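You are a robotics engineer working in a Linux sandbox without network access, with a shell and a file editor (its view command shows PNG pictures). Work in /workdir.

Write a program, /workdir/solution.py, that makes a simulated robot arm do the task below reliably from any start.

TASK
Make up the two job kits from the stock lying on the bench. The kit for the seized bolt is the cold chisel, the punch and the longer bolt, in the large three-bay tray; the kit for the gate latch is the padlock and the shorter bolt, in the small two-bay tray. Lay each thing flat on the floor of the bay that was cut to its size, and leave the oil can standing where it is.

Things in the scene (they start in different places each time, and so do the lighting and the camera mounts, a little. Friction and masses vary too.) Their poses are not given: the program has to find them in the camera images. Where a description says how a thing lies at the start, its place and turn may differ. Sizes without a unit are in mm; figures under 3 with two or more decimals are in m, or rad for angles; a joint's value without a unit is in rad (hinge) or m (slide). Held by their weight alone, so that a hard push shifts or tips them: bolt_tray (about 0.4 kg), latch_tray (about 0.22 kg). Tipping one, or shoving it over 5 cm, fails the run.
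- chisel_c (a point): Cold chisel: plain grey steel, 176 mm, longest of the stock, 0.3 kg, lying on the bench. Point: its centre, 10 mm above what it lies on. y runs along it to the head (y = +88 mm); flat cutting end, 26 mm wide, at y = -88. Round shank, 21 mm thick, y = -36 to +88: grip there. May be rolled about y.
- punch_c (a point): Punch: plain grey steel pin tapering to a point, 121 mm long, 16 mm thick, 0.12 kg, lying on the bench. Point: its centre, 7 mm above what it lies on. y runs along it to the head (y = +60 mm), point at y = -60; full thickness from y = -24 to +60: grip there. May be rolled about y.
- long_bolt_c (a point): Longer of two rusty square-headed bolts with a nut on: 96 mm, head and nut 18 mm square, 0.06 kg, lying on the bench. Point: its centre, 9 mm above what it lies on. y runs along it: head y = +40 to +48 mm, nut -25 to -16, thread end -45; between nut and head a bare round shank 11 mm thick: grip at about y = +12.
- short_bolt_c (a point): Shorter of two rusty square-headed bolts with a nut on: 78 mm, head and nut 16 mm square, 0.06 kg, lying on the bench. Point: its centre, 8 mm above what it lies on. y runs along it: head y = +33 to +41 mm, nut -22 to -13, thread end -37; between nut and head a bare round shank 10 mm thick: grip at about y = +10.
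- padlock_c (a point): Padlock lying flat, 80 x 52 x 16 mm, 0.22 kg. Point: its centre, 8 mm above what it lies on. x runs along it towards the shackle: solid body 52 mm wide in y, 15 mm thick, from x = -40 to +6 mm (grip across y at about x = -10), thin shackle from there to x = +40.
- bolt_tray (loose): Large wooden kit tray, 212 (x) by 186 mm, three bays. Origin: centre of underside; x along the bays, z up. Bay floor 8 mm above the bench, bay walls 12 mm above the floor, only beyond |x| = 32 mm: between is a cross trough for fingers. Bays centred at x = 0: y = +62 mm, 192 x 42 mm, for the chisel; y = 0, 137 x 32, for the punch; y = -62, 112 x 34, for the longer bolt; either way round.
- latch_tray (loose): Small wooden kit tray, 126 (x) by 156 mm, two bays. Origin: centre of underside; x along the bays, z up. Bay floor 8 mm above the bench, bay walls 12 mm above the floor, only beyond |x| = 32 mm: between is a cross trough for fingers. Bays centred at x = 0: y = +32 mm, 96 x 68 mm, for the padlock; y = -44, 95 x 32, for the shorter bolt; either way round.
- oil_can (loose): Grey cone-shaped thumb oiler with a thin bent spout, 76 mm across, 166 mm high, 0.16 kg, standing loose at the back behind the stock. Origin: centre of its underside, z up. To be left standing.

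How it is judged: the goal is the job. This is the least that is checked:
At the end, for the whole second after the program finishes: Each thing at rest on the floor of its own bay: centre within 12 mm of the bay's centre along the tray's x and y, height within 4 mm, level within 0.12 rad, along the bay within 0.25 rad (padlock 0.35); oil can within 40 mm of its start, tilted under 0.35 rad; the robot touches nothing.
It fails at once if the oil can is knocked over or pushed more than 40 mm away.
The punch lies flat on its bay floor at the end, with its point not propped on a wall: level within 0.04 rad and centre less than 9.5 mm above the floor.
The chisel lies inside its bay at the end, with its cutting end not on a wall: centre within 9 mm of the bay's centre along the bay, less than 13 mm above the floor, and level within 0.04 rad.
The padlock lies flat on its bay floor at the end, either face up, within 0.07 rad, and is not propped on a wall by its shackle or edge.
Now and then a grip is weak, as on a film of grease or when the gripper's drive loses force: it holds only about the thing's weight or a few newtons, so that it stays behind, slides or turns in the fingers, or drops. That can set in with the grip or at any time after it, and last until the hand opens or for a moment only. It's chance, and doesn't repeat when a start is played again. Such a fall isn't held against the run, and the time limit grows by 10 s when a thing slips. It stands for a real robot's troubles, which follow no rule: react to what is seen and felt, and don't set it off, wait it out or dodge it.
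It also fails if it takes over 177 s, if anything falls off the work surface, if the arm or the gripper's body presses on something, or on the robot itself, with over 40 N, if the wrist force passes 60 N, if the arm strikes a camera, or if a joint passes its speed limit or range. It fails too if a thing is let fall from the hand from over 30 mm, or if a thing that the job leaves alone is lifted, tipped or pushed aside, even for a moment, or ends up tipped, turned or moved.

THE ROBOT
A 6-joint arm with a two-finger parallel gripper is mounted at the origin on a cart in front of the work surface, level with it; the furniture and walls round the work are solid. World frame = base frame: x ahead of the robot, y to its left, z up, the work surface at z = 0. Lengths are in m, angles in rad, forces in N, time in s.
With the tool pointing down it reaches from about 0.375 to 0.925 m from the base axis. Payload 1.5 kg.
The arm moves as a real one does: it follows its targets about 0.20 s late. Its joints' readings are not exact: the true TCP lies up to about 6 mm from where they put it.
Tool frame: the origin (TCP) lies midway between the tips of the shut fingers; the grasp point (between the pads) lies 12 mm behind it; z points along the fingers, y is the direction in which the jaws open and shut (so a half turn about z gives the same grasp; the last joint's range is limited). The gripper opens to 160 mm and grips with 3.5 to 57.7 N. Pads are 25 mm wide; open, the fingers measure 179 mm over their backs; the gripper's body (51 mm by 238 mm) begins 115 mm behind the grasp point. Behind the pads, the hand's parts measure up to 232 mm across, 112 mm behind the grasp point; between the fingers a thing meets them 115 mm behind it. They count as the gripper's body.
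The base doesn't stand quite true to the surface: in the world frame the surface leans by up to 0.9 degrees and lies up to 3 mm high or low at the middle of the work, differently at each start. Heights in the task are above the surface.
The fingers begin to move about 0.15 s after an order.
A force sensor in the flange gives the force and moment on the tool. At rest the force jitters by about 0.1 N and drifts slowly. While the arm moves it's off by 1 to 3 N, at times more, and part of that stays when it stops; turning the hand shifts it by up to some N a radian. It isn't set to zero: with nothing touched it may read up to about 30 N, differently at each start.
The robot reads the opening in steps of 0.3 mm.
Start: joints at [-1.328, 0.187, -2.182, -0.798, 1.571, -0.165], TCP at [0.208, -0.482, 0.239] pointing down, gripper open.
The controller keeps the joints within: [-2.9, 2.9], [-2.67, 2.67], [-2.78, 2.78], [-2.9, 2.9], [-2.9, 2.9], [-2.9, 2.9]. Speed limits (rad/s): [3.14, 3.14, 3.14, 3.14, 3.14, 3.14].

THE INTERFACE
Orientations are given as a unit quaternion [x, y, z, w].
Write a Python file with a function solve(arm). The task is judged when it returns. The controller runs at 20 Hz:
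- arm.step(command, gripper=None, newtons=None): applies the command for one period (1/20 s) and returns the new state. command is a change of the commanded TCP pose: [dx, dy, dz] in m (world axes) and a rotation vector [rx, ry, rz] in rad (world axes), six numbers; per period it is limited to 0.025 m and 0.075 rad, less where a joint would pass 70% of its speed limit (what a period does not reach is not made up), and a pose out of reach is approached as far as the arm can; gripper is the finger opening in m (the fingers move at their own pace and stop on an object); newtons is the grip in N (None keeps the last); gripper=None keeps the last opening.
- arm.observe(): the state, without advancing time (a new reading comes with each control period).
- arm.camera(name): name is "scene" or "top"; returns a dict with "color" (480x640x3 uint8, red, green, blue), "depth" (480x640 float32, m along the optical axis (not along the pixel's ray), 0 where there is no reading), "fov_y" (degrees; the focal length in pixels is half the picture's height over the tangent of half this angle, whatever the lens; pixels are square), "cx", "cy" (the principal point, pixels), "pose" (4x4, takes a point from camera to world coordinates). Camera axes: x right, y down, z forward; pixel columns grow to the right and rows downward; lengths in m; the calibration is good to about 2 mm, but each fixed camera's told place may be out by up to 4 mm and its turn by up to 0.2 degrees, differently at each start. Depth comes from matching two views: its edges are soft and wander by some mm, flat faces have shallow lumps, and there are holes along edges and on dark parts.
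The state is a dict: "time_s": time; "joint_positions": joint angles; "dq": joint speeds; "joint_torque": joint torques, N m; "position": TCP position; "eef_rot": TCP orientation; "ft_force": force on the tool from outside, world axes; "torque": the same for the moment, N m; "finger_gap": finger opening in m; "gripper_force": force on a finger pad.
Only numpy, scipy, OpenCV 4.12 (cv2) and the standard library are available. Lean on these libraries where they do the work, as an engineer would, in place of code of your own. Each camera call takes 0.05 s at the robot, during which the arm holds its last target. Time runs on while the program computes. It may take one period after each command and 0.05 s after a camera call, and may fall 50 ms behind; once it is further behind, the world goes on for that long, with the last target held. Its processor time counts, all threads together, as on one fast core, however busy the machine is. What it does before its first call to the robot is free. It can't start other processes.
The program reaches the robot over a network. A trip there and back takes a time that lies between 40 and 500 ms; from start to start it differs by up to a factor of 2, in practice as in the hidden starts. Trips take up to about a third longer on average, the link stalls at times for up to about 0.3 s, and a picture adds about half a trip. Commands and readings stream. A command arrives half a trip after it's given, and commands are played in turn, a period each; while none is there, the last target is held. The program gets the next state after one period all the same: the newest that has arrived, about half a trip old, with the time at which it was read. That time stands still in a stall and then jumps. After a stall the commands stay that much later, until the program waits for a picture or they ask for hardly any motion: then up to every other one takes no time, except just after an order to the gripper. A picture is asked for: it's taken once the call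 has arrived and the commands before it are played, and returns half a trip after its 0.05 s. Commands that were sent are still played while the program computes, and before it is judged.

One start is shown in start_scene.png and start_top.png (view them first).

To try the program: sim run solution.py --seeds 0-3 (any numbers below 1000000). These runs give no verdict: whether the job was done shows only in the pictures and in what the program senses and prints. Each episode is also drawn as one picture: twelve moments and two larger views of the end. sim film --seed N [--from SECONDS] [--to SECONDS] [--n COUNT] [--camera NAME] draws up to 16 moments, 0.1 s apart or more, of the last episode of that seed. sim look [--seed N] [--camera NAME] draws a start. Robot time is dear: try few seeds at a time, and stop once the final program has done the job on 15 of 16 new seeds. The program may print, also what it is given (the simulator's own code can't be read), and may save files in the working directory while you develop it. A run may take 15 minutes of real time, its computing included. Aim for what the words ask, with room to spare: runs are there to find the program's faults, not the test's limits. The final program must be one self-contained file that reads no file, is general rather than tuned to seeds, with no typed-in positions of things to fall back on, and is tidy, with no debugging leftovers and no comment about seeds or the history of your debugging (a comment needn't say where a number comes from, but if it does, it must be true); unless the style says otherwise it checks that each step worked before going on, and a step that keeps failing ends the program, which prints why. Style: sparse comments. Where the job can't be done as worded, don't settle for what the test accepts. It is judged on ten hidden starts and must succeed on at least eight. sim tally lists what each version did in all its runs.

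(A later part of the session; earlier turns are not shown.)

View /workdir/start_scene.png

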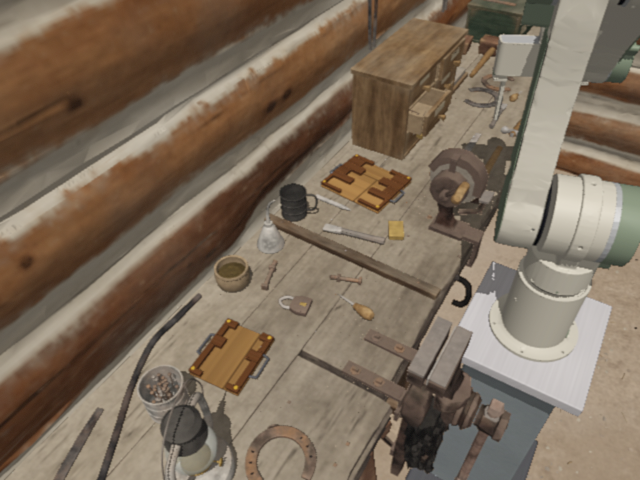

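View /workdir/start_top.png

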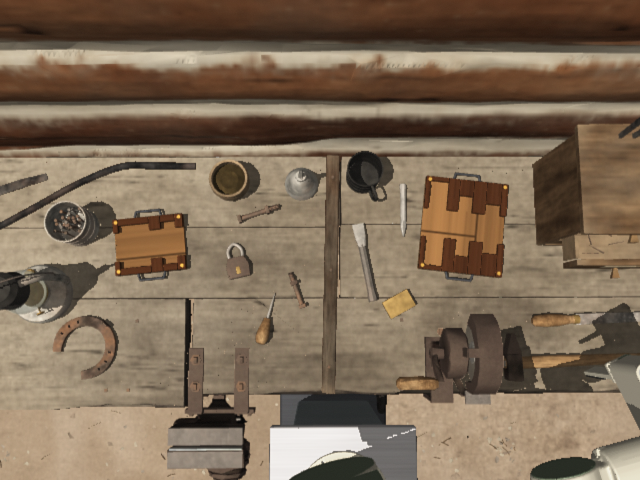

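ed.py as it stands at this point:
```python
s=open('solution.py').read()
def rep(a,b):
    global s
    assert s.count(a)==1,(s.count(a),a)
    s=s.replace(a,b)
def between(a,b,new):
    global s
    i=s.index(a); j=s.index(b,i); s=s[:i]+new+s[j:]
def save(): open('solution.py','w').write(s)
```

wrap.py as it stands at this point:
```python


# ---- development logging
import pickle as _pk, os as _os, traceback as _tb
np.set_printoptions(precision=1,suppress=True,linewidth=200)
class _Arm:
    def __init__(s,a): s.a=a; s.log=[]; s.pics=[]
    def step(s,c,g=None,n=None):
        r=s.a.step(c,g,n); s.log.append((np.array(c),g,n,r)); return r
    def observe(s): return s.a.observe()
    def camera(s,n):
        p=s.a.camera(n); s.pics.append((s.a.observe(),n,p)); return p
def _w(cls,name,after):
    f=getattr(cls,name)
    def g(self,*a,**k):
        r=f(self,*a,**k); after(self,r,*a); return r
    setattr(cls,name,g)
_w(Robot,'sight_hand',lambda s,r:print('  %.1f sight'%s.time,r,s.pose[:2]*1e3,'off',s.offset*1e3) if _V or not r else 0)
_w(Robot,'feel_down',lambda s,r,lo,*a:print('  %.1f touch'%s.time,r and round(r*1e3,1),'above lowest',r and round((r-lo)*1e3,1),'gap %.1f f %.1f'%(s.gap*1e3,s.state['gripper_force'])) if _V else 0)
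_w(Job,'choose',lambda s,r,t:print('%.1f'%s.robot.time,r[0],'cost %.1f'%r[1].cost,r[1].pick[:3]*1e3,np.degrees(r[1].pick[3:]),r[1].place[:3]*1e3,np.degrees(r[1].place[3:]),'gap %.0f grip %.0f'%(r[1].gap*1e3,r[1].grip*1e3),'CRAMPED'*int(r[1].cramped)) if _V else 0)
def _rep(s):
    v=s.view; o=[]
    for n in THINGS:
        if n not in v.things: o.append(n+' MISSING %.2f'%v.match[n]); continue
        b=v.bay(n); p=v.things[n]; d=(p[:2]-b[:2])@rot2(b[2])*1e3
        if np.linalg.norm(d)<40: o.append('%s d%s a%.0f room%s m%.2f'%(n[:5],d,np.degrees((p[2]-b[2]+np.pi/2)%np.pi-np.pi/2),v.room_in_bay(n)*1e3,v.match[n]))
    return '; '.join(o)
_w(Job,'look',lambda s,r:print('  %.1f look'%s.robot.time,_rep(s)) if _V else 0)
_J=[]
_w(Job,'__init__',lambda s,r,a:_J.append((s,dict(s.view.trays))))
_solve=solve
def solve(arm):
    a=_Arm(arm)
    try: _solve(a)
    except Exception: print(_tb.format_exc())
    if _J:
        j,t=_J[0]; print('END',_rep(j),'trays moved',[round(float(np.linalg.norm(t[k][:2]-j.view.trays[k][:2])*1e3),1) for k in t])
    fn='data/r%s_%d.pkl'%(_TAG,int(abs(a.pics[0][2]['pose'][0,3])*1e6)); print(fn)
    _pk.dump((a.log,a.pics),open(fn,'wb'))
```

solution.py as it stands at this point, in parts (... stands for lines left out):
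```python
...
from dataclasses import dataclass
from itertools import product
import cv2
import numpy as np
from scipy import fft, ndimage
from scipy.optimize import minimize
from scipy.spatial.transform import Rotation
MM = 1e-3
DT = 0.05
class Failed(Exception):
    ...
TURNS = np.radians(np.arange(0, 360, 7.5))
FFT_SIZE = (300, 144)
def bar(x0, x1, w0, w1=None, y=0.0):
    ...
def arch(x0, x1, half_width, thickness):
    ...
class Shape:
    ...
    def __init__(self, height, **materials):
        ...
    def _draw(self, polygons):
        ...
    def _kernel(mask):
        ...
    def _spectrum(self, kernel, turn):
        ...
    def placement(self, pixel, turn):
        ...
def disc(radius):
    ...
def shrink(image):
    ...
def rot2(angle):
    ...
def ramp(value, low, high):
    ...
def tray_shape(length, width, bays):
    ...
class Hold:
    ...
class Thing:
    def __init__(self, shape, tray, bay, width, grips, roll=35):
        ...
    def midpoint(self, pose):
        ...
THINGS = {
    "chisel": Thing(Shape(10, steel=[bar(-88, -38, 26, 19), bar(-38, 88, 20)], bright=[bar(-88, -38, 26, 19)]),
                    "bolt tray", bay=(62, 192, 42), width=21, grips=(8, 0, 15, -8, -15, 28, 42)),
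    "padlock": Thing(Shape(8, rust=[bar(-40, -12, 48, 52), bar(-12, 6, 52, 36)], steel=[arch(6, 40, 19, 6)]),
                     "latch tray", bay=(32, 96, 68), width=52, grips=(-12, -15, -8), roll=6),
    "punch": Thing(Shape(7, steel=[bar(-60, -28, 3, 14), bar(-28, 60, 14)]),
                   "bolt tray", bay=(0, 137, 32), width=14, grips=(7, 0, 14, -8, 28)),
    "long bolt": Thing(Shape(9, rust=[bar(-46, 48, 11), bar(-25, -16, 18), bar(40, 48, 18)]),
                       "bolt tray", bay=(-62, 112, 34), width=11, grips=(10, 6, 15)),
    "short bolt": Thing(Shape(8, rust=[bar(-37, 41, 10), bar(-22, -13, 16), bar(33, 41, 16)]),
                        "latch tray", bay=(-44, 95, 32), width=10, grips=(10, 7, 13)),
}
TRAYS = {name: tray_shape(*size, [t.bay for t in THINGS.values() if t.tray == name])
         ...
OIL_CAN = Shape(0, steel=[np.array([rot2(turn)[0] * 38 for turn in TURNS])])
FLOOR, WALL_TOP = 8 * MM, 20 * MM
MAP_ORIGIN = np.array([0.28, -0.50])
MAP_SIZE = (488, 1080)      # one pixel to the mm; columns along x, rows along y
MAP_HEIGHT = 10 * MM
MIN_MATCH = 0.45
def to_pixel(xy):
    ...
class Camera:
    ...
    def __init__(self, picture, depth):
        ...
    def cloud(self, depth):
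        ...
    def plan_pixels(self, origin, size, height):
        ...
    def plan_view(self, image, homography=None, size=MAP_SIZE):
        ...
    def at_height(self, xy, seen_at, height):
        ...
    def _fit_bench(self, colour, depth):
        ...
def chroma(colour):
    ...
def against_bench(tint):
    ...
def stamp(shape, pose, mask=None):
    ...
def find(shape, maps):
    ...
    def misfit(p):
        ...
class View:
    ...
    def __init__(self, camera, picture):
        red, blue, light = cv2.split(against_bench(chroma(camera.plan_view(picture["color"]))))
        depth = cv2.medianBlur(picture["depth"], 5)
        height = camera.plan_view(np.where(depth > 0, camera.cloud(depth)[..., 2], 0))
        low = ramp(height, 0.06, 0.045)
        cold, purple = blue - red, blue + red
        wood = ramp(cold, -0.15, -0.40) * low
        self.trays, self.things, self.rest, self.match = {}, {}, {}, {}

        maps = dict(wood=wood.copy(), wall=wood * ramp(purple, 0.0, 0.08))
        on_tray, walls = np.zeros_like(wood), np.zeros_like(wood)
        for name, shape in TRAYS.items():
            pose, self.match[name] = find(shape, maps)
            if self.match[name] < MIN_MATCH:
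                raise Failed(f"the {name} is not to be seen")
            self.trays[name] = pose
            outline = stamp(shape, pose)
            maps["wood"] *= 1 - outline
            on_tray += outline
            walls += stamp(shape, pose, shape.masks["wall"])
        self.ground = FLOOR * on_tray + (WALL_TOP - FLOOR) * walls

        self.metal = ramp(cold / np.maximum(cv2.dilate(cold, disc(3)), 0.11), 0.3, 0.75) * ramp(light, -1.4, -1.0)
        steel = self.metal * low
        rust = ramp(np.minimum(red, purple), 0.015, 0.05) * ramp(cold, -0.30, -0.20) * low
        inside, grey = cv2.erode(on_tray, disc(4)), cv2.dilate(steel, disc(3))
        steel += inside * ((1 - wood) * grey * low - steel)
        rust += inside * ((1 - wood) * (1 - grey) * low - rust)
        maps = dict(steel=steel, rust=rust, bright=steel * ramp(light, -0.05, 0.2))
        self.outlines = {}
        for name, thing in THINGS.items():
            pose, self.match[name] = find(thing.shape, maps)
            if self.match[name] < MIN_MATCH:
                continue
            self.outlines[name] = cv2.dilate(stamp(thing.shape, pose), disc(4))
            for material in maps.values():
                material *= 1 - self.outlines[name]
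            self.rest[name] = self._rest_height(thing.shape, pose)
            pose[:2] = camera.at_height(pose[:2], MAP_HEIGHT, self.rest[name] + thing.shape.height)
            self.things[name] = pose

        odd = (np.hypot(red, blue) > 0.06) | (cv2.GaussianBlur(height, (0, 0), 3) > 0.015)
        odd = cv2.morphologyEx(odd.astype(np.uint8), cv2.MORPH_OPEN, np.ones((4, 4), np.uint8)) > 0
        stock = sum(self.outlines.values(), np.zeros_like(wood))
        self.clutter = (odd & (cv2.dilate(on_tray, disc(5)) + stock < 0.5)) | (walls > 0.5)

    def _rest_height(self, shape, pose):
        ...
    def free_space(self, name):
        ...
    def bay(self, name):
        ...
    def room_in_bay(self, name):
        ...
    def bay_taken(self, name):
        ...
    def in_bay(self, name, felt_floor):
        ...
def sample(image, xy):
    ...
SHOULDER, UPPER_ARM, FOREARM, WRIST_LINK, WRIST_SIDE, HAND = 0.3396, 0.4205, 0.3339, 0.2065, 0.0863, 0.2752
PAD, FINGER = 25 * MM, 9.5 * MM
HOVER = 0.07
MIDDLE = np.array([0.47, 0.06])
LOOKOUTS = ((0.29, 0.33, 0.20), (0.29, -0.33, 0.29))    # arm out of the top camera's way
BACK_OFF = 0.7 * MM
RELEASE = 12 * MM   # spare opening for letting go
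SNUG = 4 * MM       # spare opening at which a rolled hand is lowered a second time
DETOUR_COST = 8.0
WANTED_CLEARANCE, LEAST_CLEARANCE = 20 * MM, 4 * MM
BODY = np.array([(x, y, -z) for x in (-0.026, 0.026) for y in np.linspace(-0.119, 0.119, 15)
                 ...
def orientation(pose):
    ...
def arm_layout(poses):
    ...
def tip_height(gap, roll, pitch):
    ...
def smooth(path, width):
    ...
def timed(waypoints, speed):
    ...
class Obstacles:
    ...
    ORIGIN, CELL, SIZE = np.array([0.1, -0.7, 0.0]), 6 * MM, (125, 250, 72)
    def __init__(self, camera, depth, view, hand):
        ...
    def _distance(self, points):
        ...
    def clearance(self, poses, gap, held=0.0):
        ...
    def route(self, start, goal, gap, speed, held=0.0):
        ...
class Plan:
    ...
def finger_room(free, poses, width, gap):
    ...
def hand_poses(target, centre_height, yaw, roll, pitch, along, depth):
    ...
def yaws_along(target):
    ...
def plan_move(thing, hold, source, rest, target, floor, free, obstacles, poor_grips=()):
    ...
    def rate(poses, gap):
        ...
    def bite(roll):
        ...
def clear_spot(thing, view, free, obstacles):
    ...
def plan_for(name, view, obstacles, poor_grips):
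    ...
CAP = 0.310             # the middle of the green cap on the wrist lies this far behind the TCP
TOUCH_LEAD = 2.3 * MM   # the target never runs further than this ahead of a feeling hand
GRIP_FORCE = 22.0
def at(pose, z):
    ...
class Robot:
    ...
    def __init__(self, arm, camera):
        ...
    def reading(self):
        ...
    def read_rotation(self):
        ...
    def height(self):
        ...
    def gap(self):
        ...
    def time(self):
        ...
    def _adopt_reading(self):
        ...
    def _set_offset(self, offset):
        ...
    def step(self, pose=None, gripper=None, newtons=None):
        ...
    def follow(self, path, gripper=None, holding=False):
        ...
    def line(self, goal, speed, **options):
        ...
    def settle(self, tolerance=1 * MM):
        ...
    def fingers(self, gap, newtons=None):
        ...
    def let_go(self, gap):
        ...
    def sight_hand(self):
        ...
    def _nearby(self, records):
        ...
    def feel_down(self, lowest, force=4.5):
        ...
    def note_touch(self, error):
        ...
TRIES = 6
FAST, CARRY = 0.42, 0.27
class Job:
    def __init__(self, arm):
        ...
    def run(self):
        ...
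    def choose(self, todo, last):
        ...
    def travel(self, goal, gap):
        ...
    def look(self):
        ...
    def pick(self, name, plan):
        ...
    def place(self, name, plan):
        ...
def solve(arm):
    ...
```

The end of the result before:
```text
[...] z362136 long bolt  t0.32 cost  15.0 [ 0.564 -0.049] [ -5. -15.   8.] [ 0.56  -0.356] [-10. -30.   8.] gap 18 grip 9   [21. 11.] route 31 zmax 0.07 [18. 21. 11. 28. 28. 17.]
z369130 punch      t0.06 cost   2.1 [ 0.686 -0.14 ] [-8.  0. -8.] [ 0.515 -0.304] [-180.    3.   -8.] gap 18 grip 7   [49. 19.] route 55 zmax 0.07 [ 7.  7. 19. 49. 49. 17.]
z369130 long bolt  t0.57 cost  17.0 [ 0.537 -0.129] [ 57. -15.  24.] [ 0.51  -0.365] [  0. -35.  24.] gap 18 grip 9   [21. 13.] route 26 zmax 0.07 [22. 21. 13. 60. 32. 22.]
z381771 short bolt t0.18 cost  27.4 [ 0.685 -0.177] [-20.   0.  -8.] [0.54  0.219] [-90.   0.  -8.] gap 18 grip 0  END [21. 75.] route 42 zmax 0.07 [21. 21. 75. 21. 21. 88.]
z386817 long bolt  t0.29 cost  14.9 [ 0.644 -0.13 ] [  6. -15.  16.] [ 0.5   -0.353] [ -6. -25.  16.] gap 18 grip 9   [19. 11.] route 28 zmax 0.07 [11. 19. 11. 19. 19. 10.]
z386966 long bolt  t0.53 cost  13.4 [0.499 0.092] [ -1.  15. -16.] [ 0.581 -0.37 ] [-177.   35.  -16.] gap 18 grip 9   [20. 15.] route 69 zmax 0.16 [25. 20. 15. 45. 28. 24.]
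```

```bash
cd /workdir; python3 - <<'E'
from ed import *
rep("odd = (np.hypot(red, blue) > 0.06) | (","odd = ((np.hypot(red, blue) > 0.06) & (light > -1.5)) | (")
save()
w=open('wrap.py').read()
w=w.replace("lambda s,r,t:print('%.1f'%s.robot.time","lambda s,r,*t:print('%.1f'%s.robot.time").replace("'CRAMPED'*int(r[1].cramped))","'CRAMPED'*int(r[1].cramped),'END'*int(r[1].hold.turn),'rest %.0f'%(s.view.rest[r[0]]*1e3),'m%.2f'%s.view.match[r[0]])")
w=w.replace("off',s.offset*1e3) if _V or not r","off',s.offset*1e3) if _V>1 or not r").replace("s.state['gripper_force'])) if _V else 0","s.state['gripper_force'])) if _V>1 else 0").replace("_rep(s)) if _V else 0","_rep(s)) if _V>1 else 0")
w=w.replace("_solve=solve","""_place=Job.place; _follow=Robot.follow; _N=[0]; _D=[None]
def _pl(s,name,plan):
    inj=_INJ.get(_N[0]); _N[0]+=1
    if inj: print('  INJECT',inj)
    if inj and inj[0]=='shift': plan.place=plan.place+np.r_[inj[1:3],0,inj[3],0,0]
    elif inj: _D[0]=inj
    r=_place(s,name,plan); _D[0]=None; return r
def _fo(s,path,gripper=None,holding=False):
    if holding and _D[0]:
        k=int(np.argmin(np.abs(path[:,1]-_D[0][1]))) if _D[0][0]=='y' else len(path)-_D[0][1]; _D[0]=None; g=s.gap
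        for i,p in enumerate(path[:k+7]): s.step(p,g+.012 if i==k else None)
        s.step(None,0.0); return False
    return _follow(s,path,gripper,holding)
Job.place=_pl; Robot.follow=_fo
_solve=solve""")
open('wrap.py','w').write(w)
E
cat > dev.sh <<'E'
#!/bin/bash
# dev.sh seeds tag verbosity injections
(cat solution.py; echo "_TAG='$2'; _V=${3:-1}; _INJ=${4:-dict()}"; cat wrap.py) > dev_$2.py; sim run dev_$2.py --seeds $1
E
./dev.sh 34 c 1 "{0:('shift',.013,0,0),3:('end',6)}" > o1 & ./dev.sh 39 d 1 "{0:('y',.05),2:('shift',0,.013,0),4:('end',10)}" > o2 & ./dev.sh 33 e 1 "{0:('y',0.0),2:('y',.02),4:('shift',0,0,.5)}" > o3 & wait; cat o1 o2 o3
```

```text
seed 34: stopped at 107.93 s: the force at the wrist passed 60 N (107.93 s, 2.45 s of it while the program computed)
  peaks (forces smoothed over 0.04 s; joint_speed as a share of its limit): {'wrist_N': 61.05, 'joint_speed': 0.64}
  printed:
    5.3 padlock cost 0.0 [509.5 -68.2   0.7] [11.3  0.   0. ] [ 460.7 -299.2    8.7] [9. 0. 0.] gap 70 grip -12   rest 0 m0.99
      INJECT ('shift', 0.013, 0, 0)
    24.7 padlock cost 0.0 [ 473.7 -303.5    8.7] [6.8 0.  0. ] [ 460.6 -299.4    8.7] [9.1 0.  0. ] gap 70 grip -12   rest 8 m0.95
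    41.0 chisel cost 0.6 [430.7 100.8   2.4] [5.2 0.  8. ] [503.6 462.5  10.4] [3.5 0.  8. ] gap 39 grip 8   rest 0 m0.91
    59.7 punch cost 0.1 [406.4 224.2   0.7] [-31.9   0.    0. ] [493.9 399.8   8.7] [3.4 0.  0. ] gap 32 grip 7   rest 0 m0.76
      INJECT ('end', 6)
    punch: it dropped on the way
    69.0 punch cost 0.0 [486.3 405.3   8.7] [4.8 0.  0. ] [493.9 399.9   8.7] [3.5 0.  0. ] gap 32 grip 7   rest 8 m0.84
    85.1 long bolt cost 9.1 [591.1 137.6  11.7] [ 67.1 -15.   32. ] [514.5 340.7  19.8] [  3.3 -10.   32. ] gap 29 grip 14   rest 0 m0.81
    105.3 short bolt cost 27.0 [ 684.8 -177.8    2.4] [-20.   0.  -8.] [420.   98.9   2.4] [-90.   0.  -8.] gap 96 grip 0  END rest 0 m0.80
seed 34 drawn, picture: /workdir/pics/film_51_34.png
1 run
seed 39: ran (133.23 s, 3.61 s of it while the program computed)
  peaks (forces smoothed over 0.04 s; joint_speed as a share of its limit): {'wrist_N': 30.08, 'joint_speed': 0.55}
  printed:
    5.3 long bolt cost 10.6 [ 496.2 -120.6   10.2] [-46.4 -15.   24. ] [ 506.  -352.1   20.6] [ -4.5 -30.   24. ] gap 29 grip 9   rest 0 m0.81
      INJECT ('y', 0.05)
    long bolt: it dropped on the way
    18.6 long bolt cost 10.5 [ 511.  -105.6   10.2] [-56. -15.  24.] [ 506.1 -352.    20.6] [ -4.4 -30.   24. ] gap 29 grip 9   rest 0 m0.82
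    37.5 chisel cost 0.1 [589.7 -93.3   0.7] [-34.1   0.    0. ] [ 520.7 -230.2    8.7] [-4.1  0.   0. ] gap 39 grip 8   rest 0 m0.94
      INJECT ('shift', 0, 0.013, 0)
    53.6 punch cost 1.6 [473.  138.1   2.4] [84.7  0.   8. ] [ 517.8 -291.5   10.6] [-3.3 -3.   8. ] gap 32 grip 7   rest 0 m0.80
    71.4 short bolt cost 0.1 [563.2 283.1   0.7] [-18.9   0.    0. ] [434.2 354.2   8.7] [-6.4  0.   0. ] gap 28 grip 8   rest 0 m0.82
      INJECT ('end', 10)
    short bolt: it dropped on the way
    81.5 short bolt cost 0.3 [526.8 325.   10.7] [-12.6   0.    0. ] [437.2 353.9   8.7] [-6.4  0.   0. ] gap 28 grip 5   rest 10 m0.77
    98.4 padlock cost 10.0 [609.2 155.1   0.7] [-26.3   0.    0. ] [500.  200.    0.7] [-90.   0.   0.] gap 98 grip 0  END rest 0 m0.97
    115.1 padlock cost 0.0 [515.2 202.3   0.7] [-0.  0.  0.] [463.5 428.1   8.7] [-6.2  0.   0. ] gap 70 grip -12   rest 0 m0.98
    Both kits are made up.
    END chise d[-2.9  9.5] a-1 room[ 5.  -0.2] m1.02; padlo d[-1.2  0.5] a1 room[6.8 7.3] m1.01; punch d[ 1.1 -1.5] a2 room[7.4 5.7] m0.83; long  d[ 0.5 -1.3] a1 room[8.4 6.2] m0.80; short d[-1.9 -0.1] a1 room[4.5 7.4] m0.67 trays moved [2.7, 1.2]
    data/rd_350162.pkl
seed 39 drawn, picture: /workdir/pics/film_50_39.png
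1 run
seed 33: ran (158.73 s, 3.88 s of it while the program computed)
  peaks (forces smoothed over 0.04 s; joint_speed as a share of its limit): {'wrist_N': 29.88, 'joint_speed': 0.49}
  printed:
    5.6 short bolt cost 4.9 [529.3 -38.5   7.3] [-15.5   0.   32. ] [554.2 358.2  15.3] [ 1.1  0.  32. ] gap 28 grip 8   rest 0 m0.81
      INJECT ('y', 0.0)
    short bolt: it dropped on the way
    16.1 short bolt cost 14.9 [564.3  70.2   0.7] [-94.7   0.    0. ] [420.   96.    0.7] [-90.   0.   0.] gap 96 grip 4  END rest 0 m0.73
    32.8 short bolt cost 5.4 [415.   99.2   3.6] [ -0.4 -10.    0. ] [559.3 356.3  14.1] [  1.2 -25.    0. ] gap 28 grip 8   rest 0 m0.74
      INJECT ('y', 0.02)
    short bolt: it dropped on the way
    42.9 short bolt cost 5.4 [400.2  97.3   3.6] [  0. -10.   0.] [559.4 356.2  14.1] [  1.3 -25.    0. ] gap 28 grip 8   rest 0 m0.75
    62.5 punch cost 6.6 [477.1 250.    7.3] [95.7  0.  32. ] [ 553.6 -284.1   16.3] [-5.6 -6.  32. ] gap 32 grip 14   rest 0 m0.82
      INJECT ('shift', 0, 0, 0.5)
    punch: it met something 8 mm above the floor
    79.9 punch cost 1.3 [ 545.1 -290.8   16.4] [21.4  0.   8. ] [ 543.2 -283.    10.4] [-5.7  0.   8. ] gap 32 grip 0   rest 14 m0.81
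    97.7 chisel cost 0.5 [ 541.1 -110.4    0.7] [-26.1   0.    0. ] [ 560.9 -223.6    9. ] [-5.8  3.   0. ] gap 39 grip 8   rest 0 m0.99
    114.1 padlock cost 2.6 [537.6 113.3   6.1] [-24.9  -3.   16. ] [579.2 434.8  14.1] [ 1.3  0.  16. ] gap 70 grip -15   rest 0 m0.98
    134.3 long bolt cost 7.5 [668.6 131.1   8.5] [146.1 -15.   16. ] [ 528.8 -345.6   17.8] [ -5.9 -25.   16. ] gap 29 grip 9   rest 0 m0.83
    Both kits are made up.
    END chise d[-2.1 -2.1] a1 room[5.8 5.1] m1.00; padlo d[-0.7 -0. ] a-0 room[7.3 7.9] m0.99; punch d[-1.7  5.5] a1 room[6.8 2.8] m0.82; long  d[ 4.7 -0.5] a1 room[5.2 6.6] m0.79; short d[ 0.8 -0.4] a-0 room[7.3 7.6] m0.66 trays moved [3.9, 1.0]
    data/re_391409.pkl
seed 33 drawn, picture: /workdir/pics/film_52_33.png
1 run
```

```bash
cd /workdir; sim film --seed 34 --from 106 --to 107.9 --n 6; sim film --seed 34 --from 106.4 --to 107.9 --n 6 --camera top; ls data/rc*
```

View /workdir/pics/film_51_34.png

```text
picture: /workdir/pics/part_1_34.png
picture: /workdir/pics/part_2_34.png
ls: cannot access 'data/rc*': No such file or directory
```

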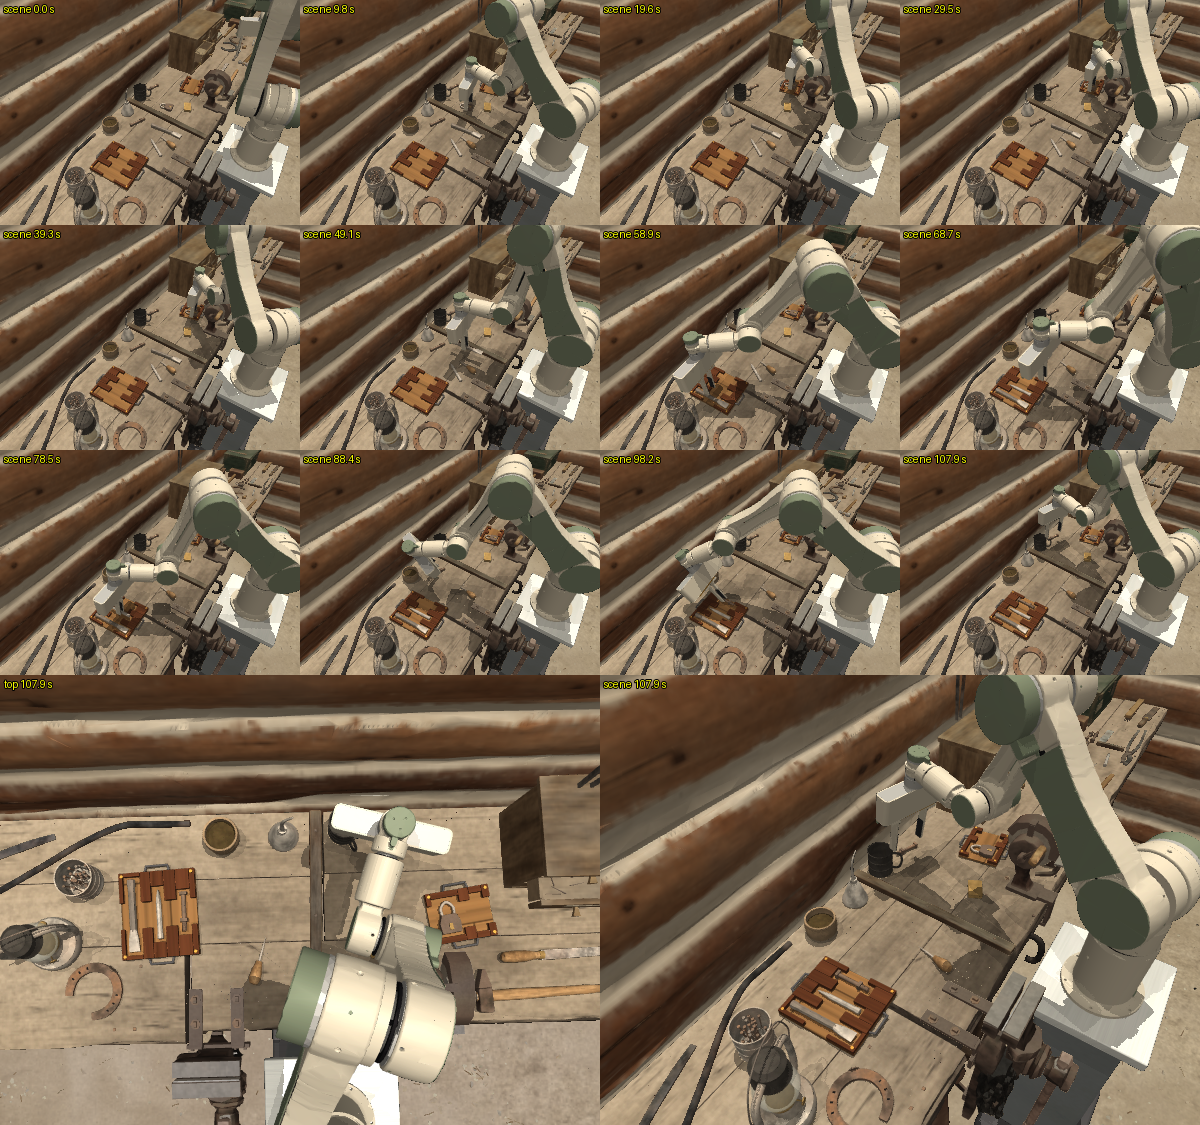

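View /workdir/pics/part_1_34.png

View /workdir/pics/part_2_34.png

```bash
cd /workdir; cat > t7.py <<'E'
import pickle,glob
from solution import *
np.set_printoptions(precision=0,suppress=True,linewidth=200)
o=pickle.load(open('data/gz381771.pkl','rb')); d=np.median([x['depth'] for x in o['top'][:3]],0)
cam=Camera(o['top'][0],d); v=View(cam,o['top'][0]); ob=Obstacles(cam,d,v,o['s']['position']); p=plan_for('short bolt',v,ob,[])
r=ob.route(np.r_[LOOKOUTS[0],0,0,0],at(p.pick,HOVER),p.gap,FAST)
for q,c in list(zip(r,ob.clearance(r,p.gap)))[-22::2]: print(q[:3]*1e3,np.degrees(q[3:]),round(c*1e3),(q[:3]+BODY@orientation(q).as_matrix().T)[:,0].max())
H=(ob.distance==0).sum(2)*6
print(np.arange(88,116)*6+100)
for j in range(118,88,-1): print(j*6-700,H[88:116,j])
P=cam.cloud(d)
for z in np.arange(.02,.45,.02):
    k=(np.abs(P[...,2]-z)<.01)&(P[...,0]>.72)&(P[...,1]<-.12)&(P[...,1]>-.3)&(d>0); print(round(z,2),k.sum(),np.percentile(P[k][:,0],[5,50])*1e3 if k.any() else '')
E
python3 t7.py
```

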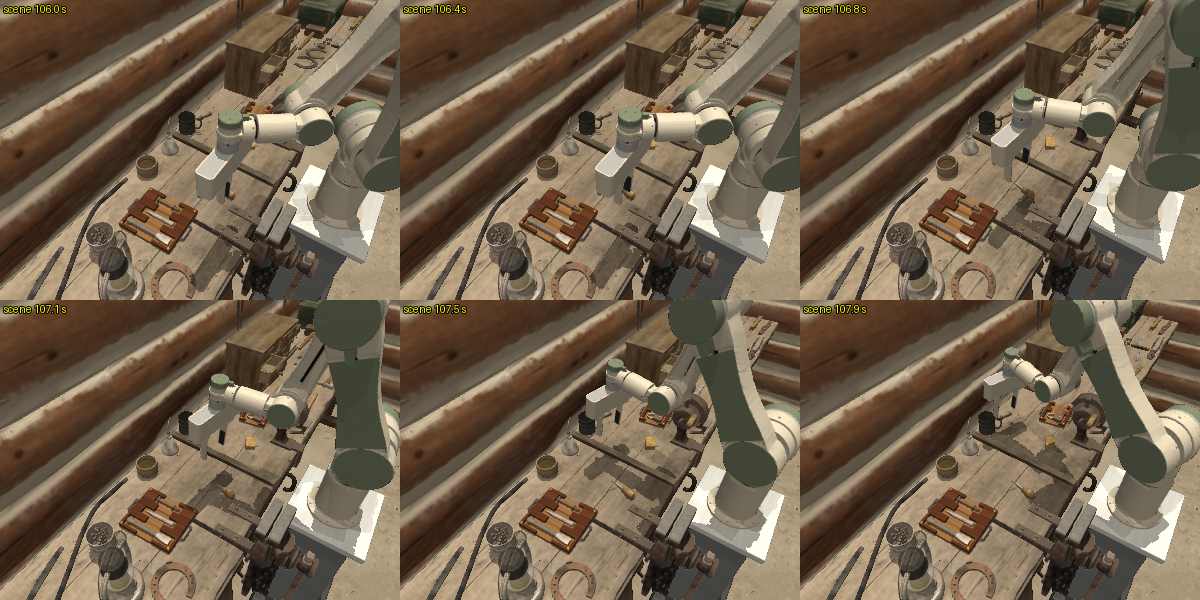

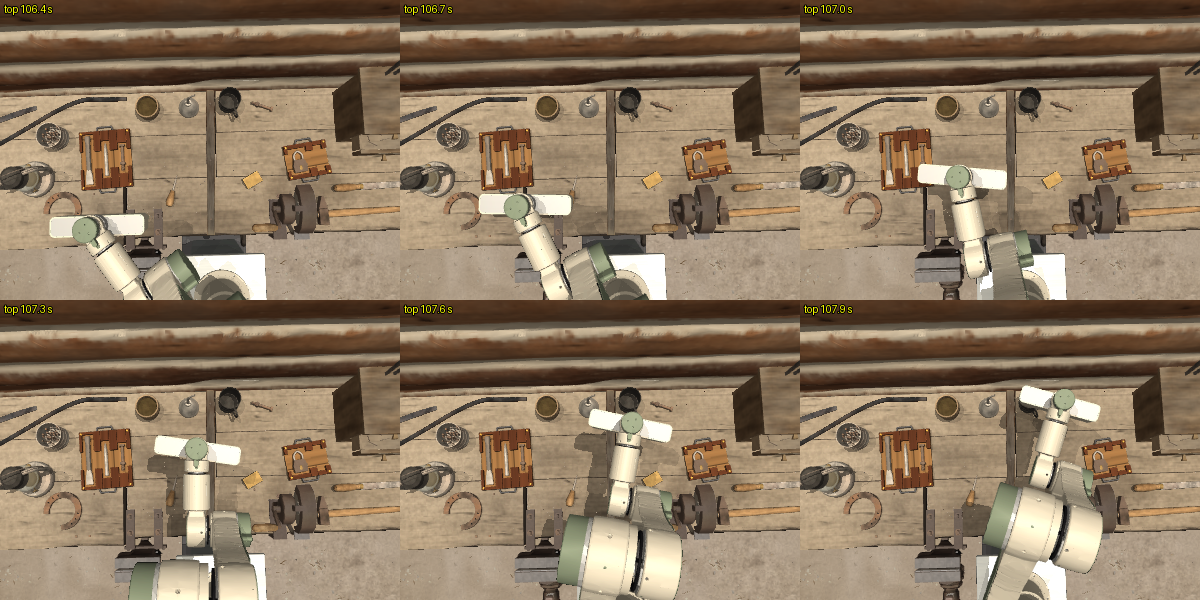

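```text
[480.  86. 138.] [-10.   0.  -4.] 156 0.5167320294544253
[505.  54. 129.] [-11.   0.  -4.] 140 0.5434436072395019
[530.  21. 121.] [-12.   0.  -5.] 116 0.5701443107619432
[556. -11. 113.] [-13.   0.  -5.] 90 0.5968346321421594
[581. -44. 104.] [-15.   0.  -6.] 70 0.6235150648747647
[606. -76.  96.] [-16.   0.  -6.] 64 0.650186102642058
[ 631. -109.   88.] [-17.   0.  -7.] 70 0.6768482381309804
[ 655. -139.   80.] [-18.   0.  -7.] 52 0.7020592213345166
[ 672. -161.   74.] [-19.   0.  -8.] 34 0.7201112901436652
[ 682. -174.   71.] [-20.   0.  -8.] 23 0.7305481946442888
[ 685. -177.   70.] [-20.   0.  -8.] 21 0.7333725147288587
[628 634 640 646 652 658 664 670 676 682 688 694 700 706 712 718 724 730 736 742 748 754 760 766 772 778 784 790]
8 [  0   0   0   0   0   0   0   0   0   0   0   0   0   0   0   0   0   0   0   0   0   0 432 432 432 432 432 432]
2 [  0   0   0   0   0   0   0   0   0   0   0   0   0   0   0   0   0   0   0   0   0 138 432 432 432 432 432 432]
-4 [  0   0   0   0   0   0   0   0   0   0   0   0   0   0   0   0   0   0   0   0   0   0 432 432 432 432 432 432]
-10 [  0   0   0   0   0   0   0   0   0   0   0   0   0   0   0   0   0   0   0   0   0   0 432 432 432 432 432 432]
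-16 [  0   0   0   0   0   0   0   0   0   0   0   0   0   0   0   0   0   0   0   0   0 432 432 432 432 432 432 432]
-22 [  0   0   0   0   0   0   0   0  54  54   0  48   0   0   0   0   0  48   0   0   0 432 432 432 432 432 432 432]
-28 [  0   0   0   0   0   0   0  54  54  54   0   0   0   0   0   0   0  48  48   0   0 432 432 432 432 432 432 432]
-34 [  0   0   0   0   0   0  48  54  54  48   0   0   0   0   0   0   0  54  54   0   0 432 432 432 432 432 432 432]
-40 [  0   0   0   0   0   0  54  54  54   0   0   0   0   0   0   0   0   0  60   0   0 432 432 432 432 432 432 432]
-46 [  0   0   0   0   0   0  54  54   0   0   0   0   0   0   0   0   0  60  60   0   0 432 432 432 432 432 432 432]
-52 [  0   0   0   0   0   0  48   0   0   0   0   0   0   0   0   0   0  60  60  60   0 432 432 432 432 432 432 432]
-58 [  0   0   0   0   0   0  48   0   0   0   0   0   0   0   0   0   0  60  60  60   0 432 432 432 432 432 432 432]
-64 [  0   0   0   0   0   0  54   0   0   0   0   0   0   0   0   0   0  60  60  60   0 432 432 432 432 432 420 432]
-70 [  0   0   0   0   0   0  60  54   0   0   0   0   0   0   0   0   0  60  60   0   0 432 432 432 432 432 432 432]
-76 [  0   0   0   0   0   0   0  54  48   0   0   0   0   0   0   0  60  60   0   0   0 432 432 432 432 432 432 432]
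-82 [  0   0   0   0   0   0   0   0   0   0   0   0   0   0   0  60  60   0   0   0   0 432 432 432 432 432 432 432]
-88 [  0   0   0   0   0   0   0   0   0   0   0   0   0   0  54  60  60   0   0   0   0 432 432 432 432 432 432 432]
-94 [  0   0   0   0   0   0   0   0   0   0   0   0   0   0  54  54   0   0   0   0   0 432 432 432 432 432 432 432]
-100 [  0   0   0   0   0   0   0   0   0   0   0   0   0   0   0   0   0   0   0   0   0 432 432 432 432 432 432 432]
-106 [  0   0   0   0   0   0   0   0   0   0   0   0   0   0   0   0   0   0   0   0   0 432 432 432 432 432 432 432]
-112 [  0   0   0   0   0   0   0   0   0   0   0   0   0   0   0   0   0   0   0   0   0 432 432 432 432 432 432 432]
-118 [  0   0   0   0   0   0   0   0   0   0   0   0   0   0   0   0   0   0   0   0   0 432 432 432 432 432 432 432]
-124 [  0   0   0   0   0   0   0   0   0   0   0   0   0   0   0   0   0   0   0   0   0 432 432 432 432 432 432 432]
-130 [  0   0   0   0   0   0   0   0   0   0   0   0   0   0   0   0   0   0   0   0   0   0 432 432 432 432 432 432]
-136 [  0   0   0   0   0   0   0   0   0   0   0   0   0   0   0   0   0   0   0   0   0   0 432 432 432 432 432 432]
-142 [  0   0   0   0   0   0   0   0   0   0   0   0   0   0   0   0   0   0   0   0   0 432 432 432 432 432 432 432]
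-148 [  0   0   0   0   0   0   0   0   0   0   0   0   0   0   0   0   0   0   0   0   0 432 432 432 432 432 432 432]
-154 [  0   0   0   0   0   0   0   0   0   0   0   0   0   0   0   0   0   0   0   0   0 432 432 432 432 432 432 432]
-160 [  0   0   0   0   0   0   0   0   0   0   0   0   0   0   0   0   0   0   0   0   0 432 432 432 432 420 432 432]
-166 [  0   0   0   0   0   0   0   0   0   0   0   0   0   0   0   0   0   0   0   0   0   0 432 432 432 420 420 432]
0.02 10 [784. 788.]
0.04 16 [779. 781.]
0.06 25 [773. 776.]
0.08 38 [767. 771.]
0.1 96 [763. 766.]
0.12 189 [760. 763.]
0.14 411 [761. 764.]
0.16 640 [766. 770.]
0.18 939 [774. 782.]
0.2 465 [786. 792.]
0.22 124 [787. 791.]
0.24 64 [782. 786.]
0.26 39 [775. 780.]
0.28 65 [770. 773.]
0.3 105 [764. 767.]
0.32 202 [760. 763.]
0.34 384 [758. 760.]
0.36 655 [759. 762.]
0.38 956 [762. 767.]
0.4 1232 [770. 776.]
0.42 1618 [781. 789.]
0.44 375 [792. 795.]
```

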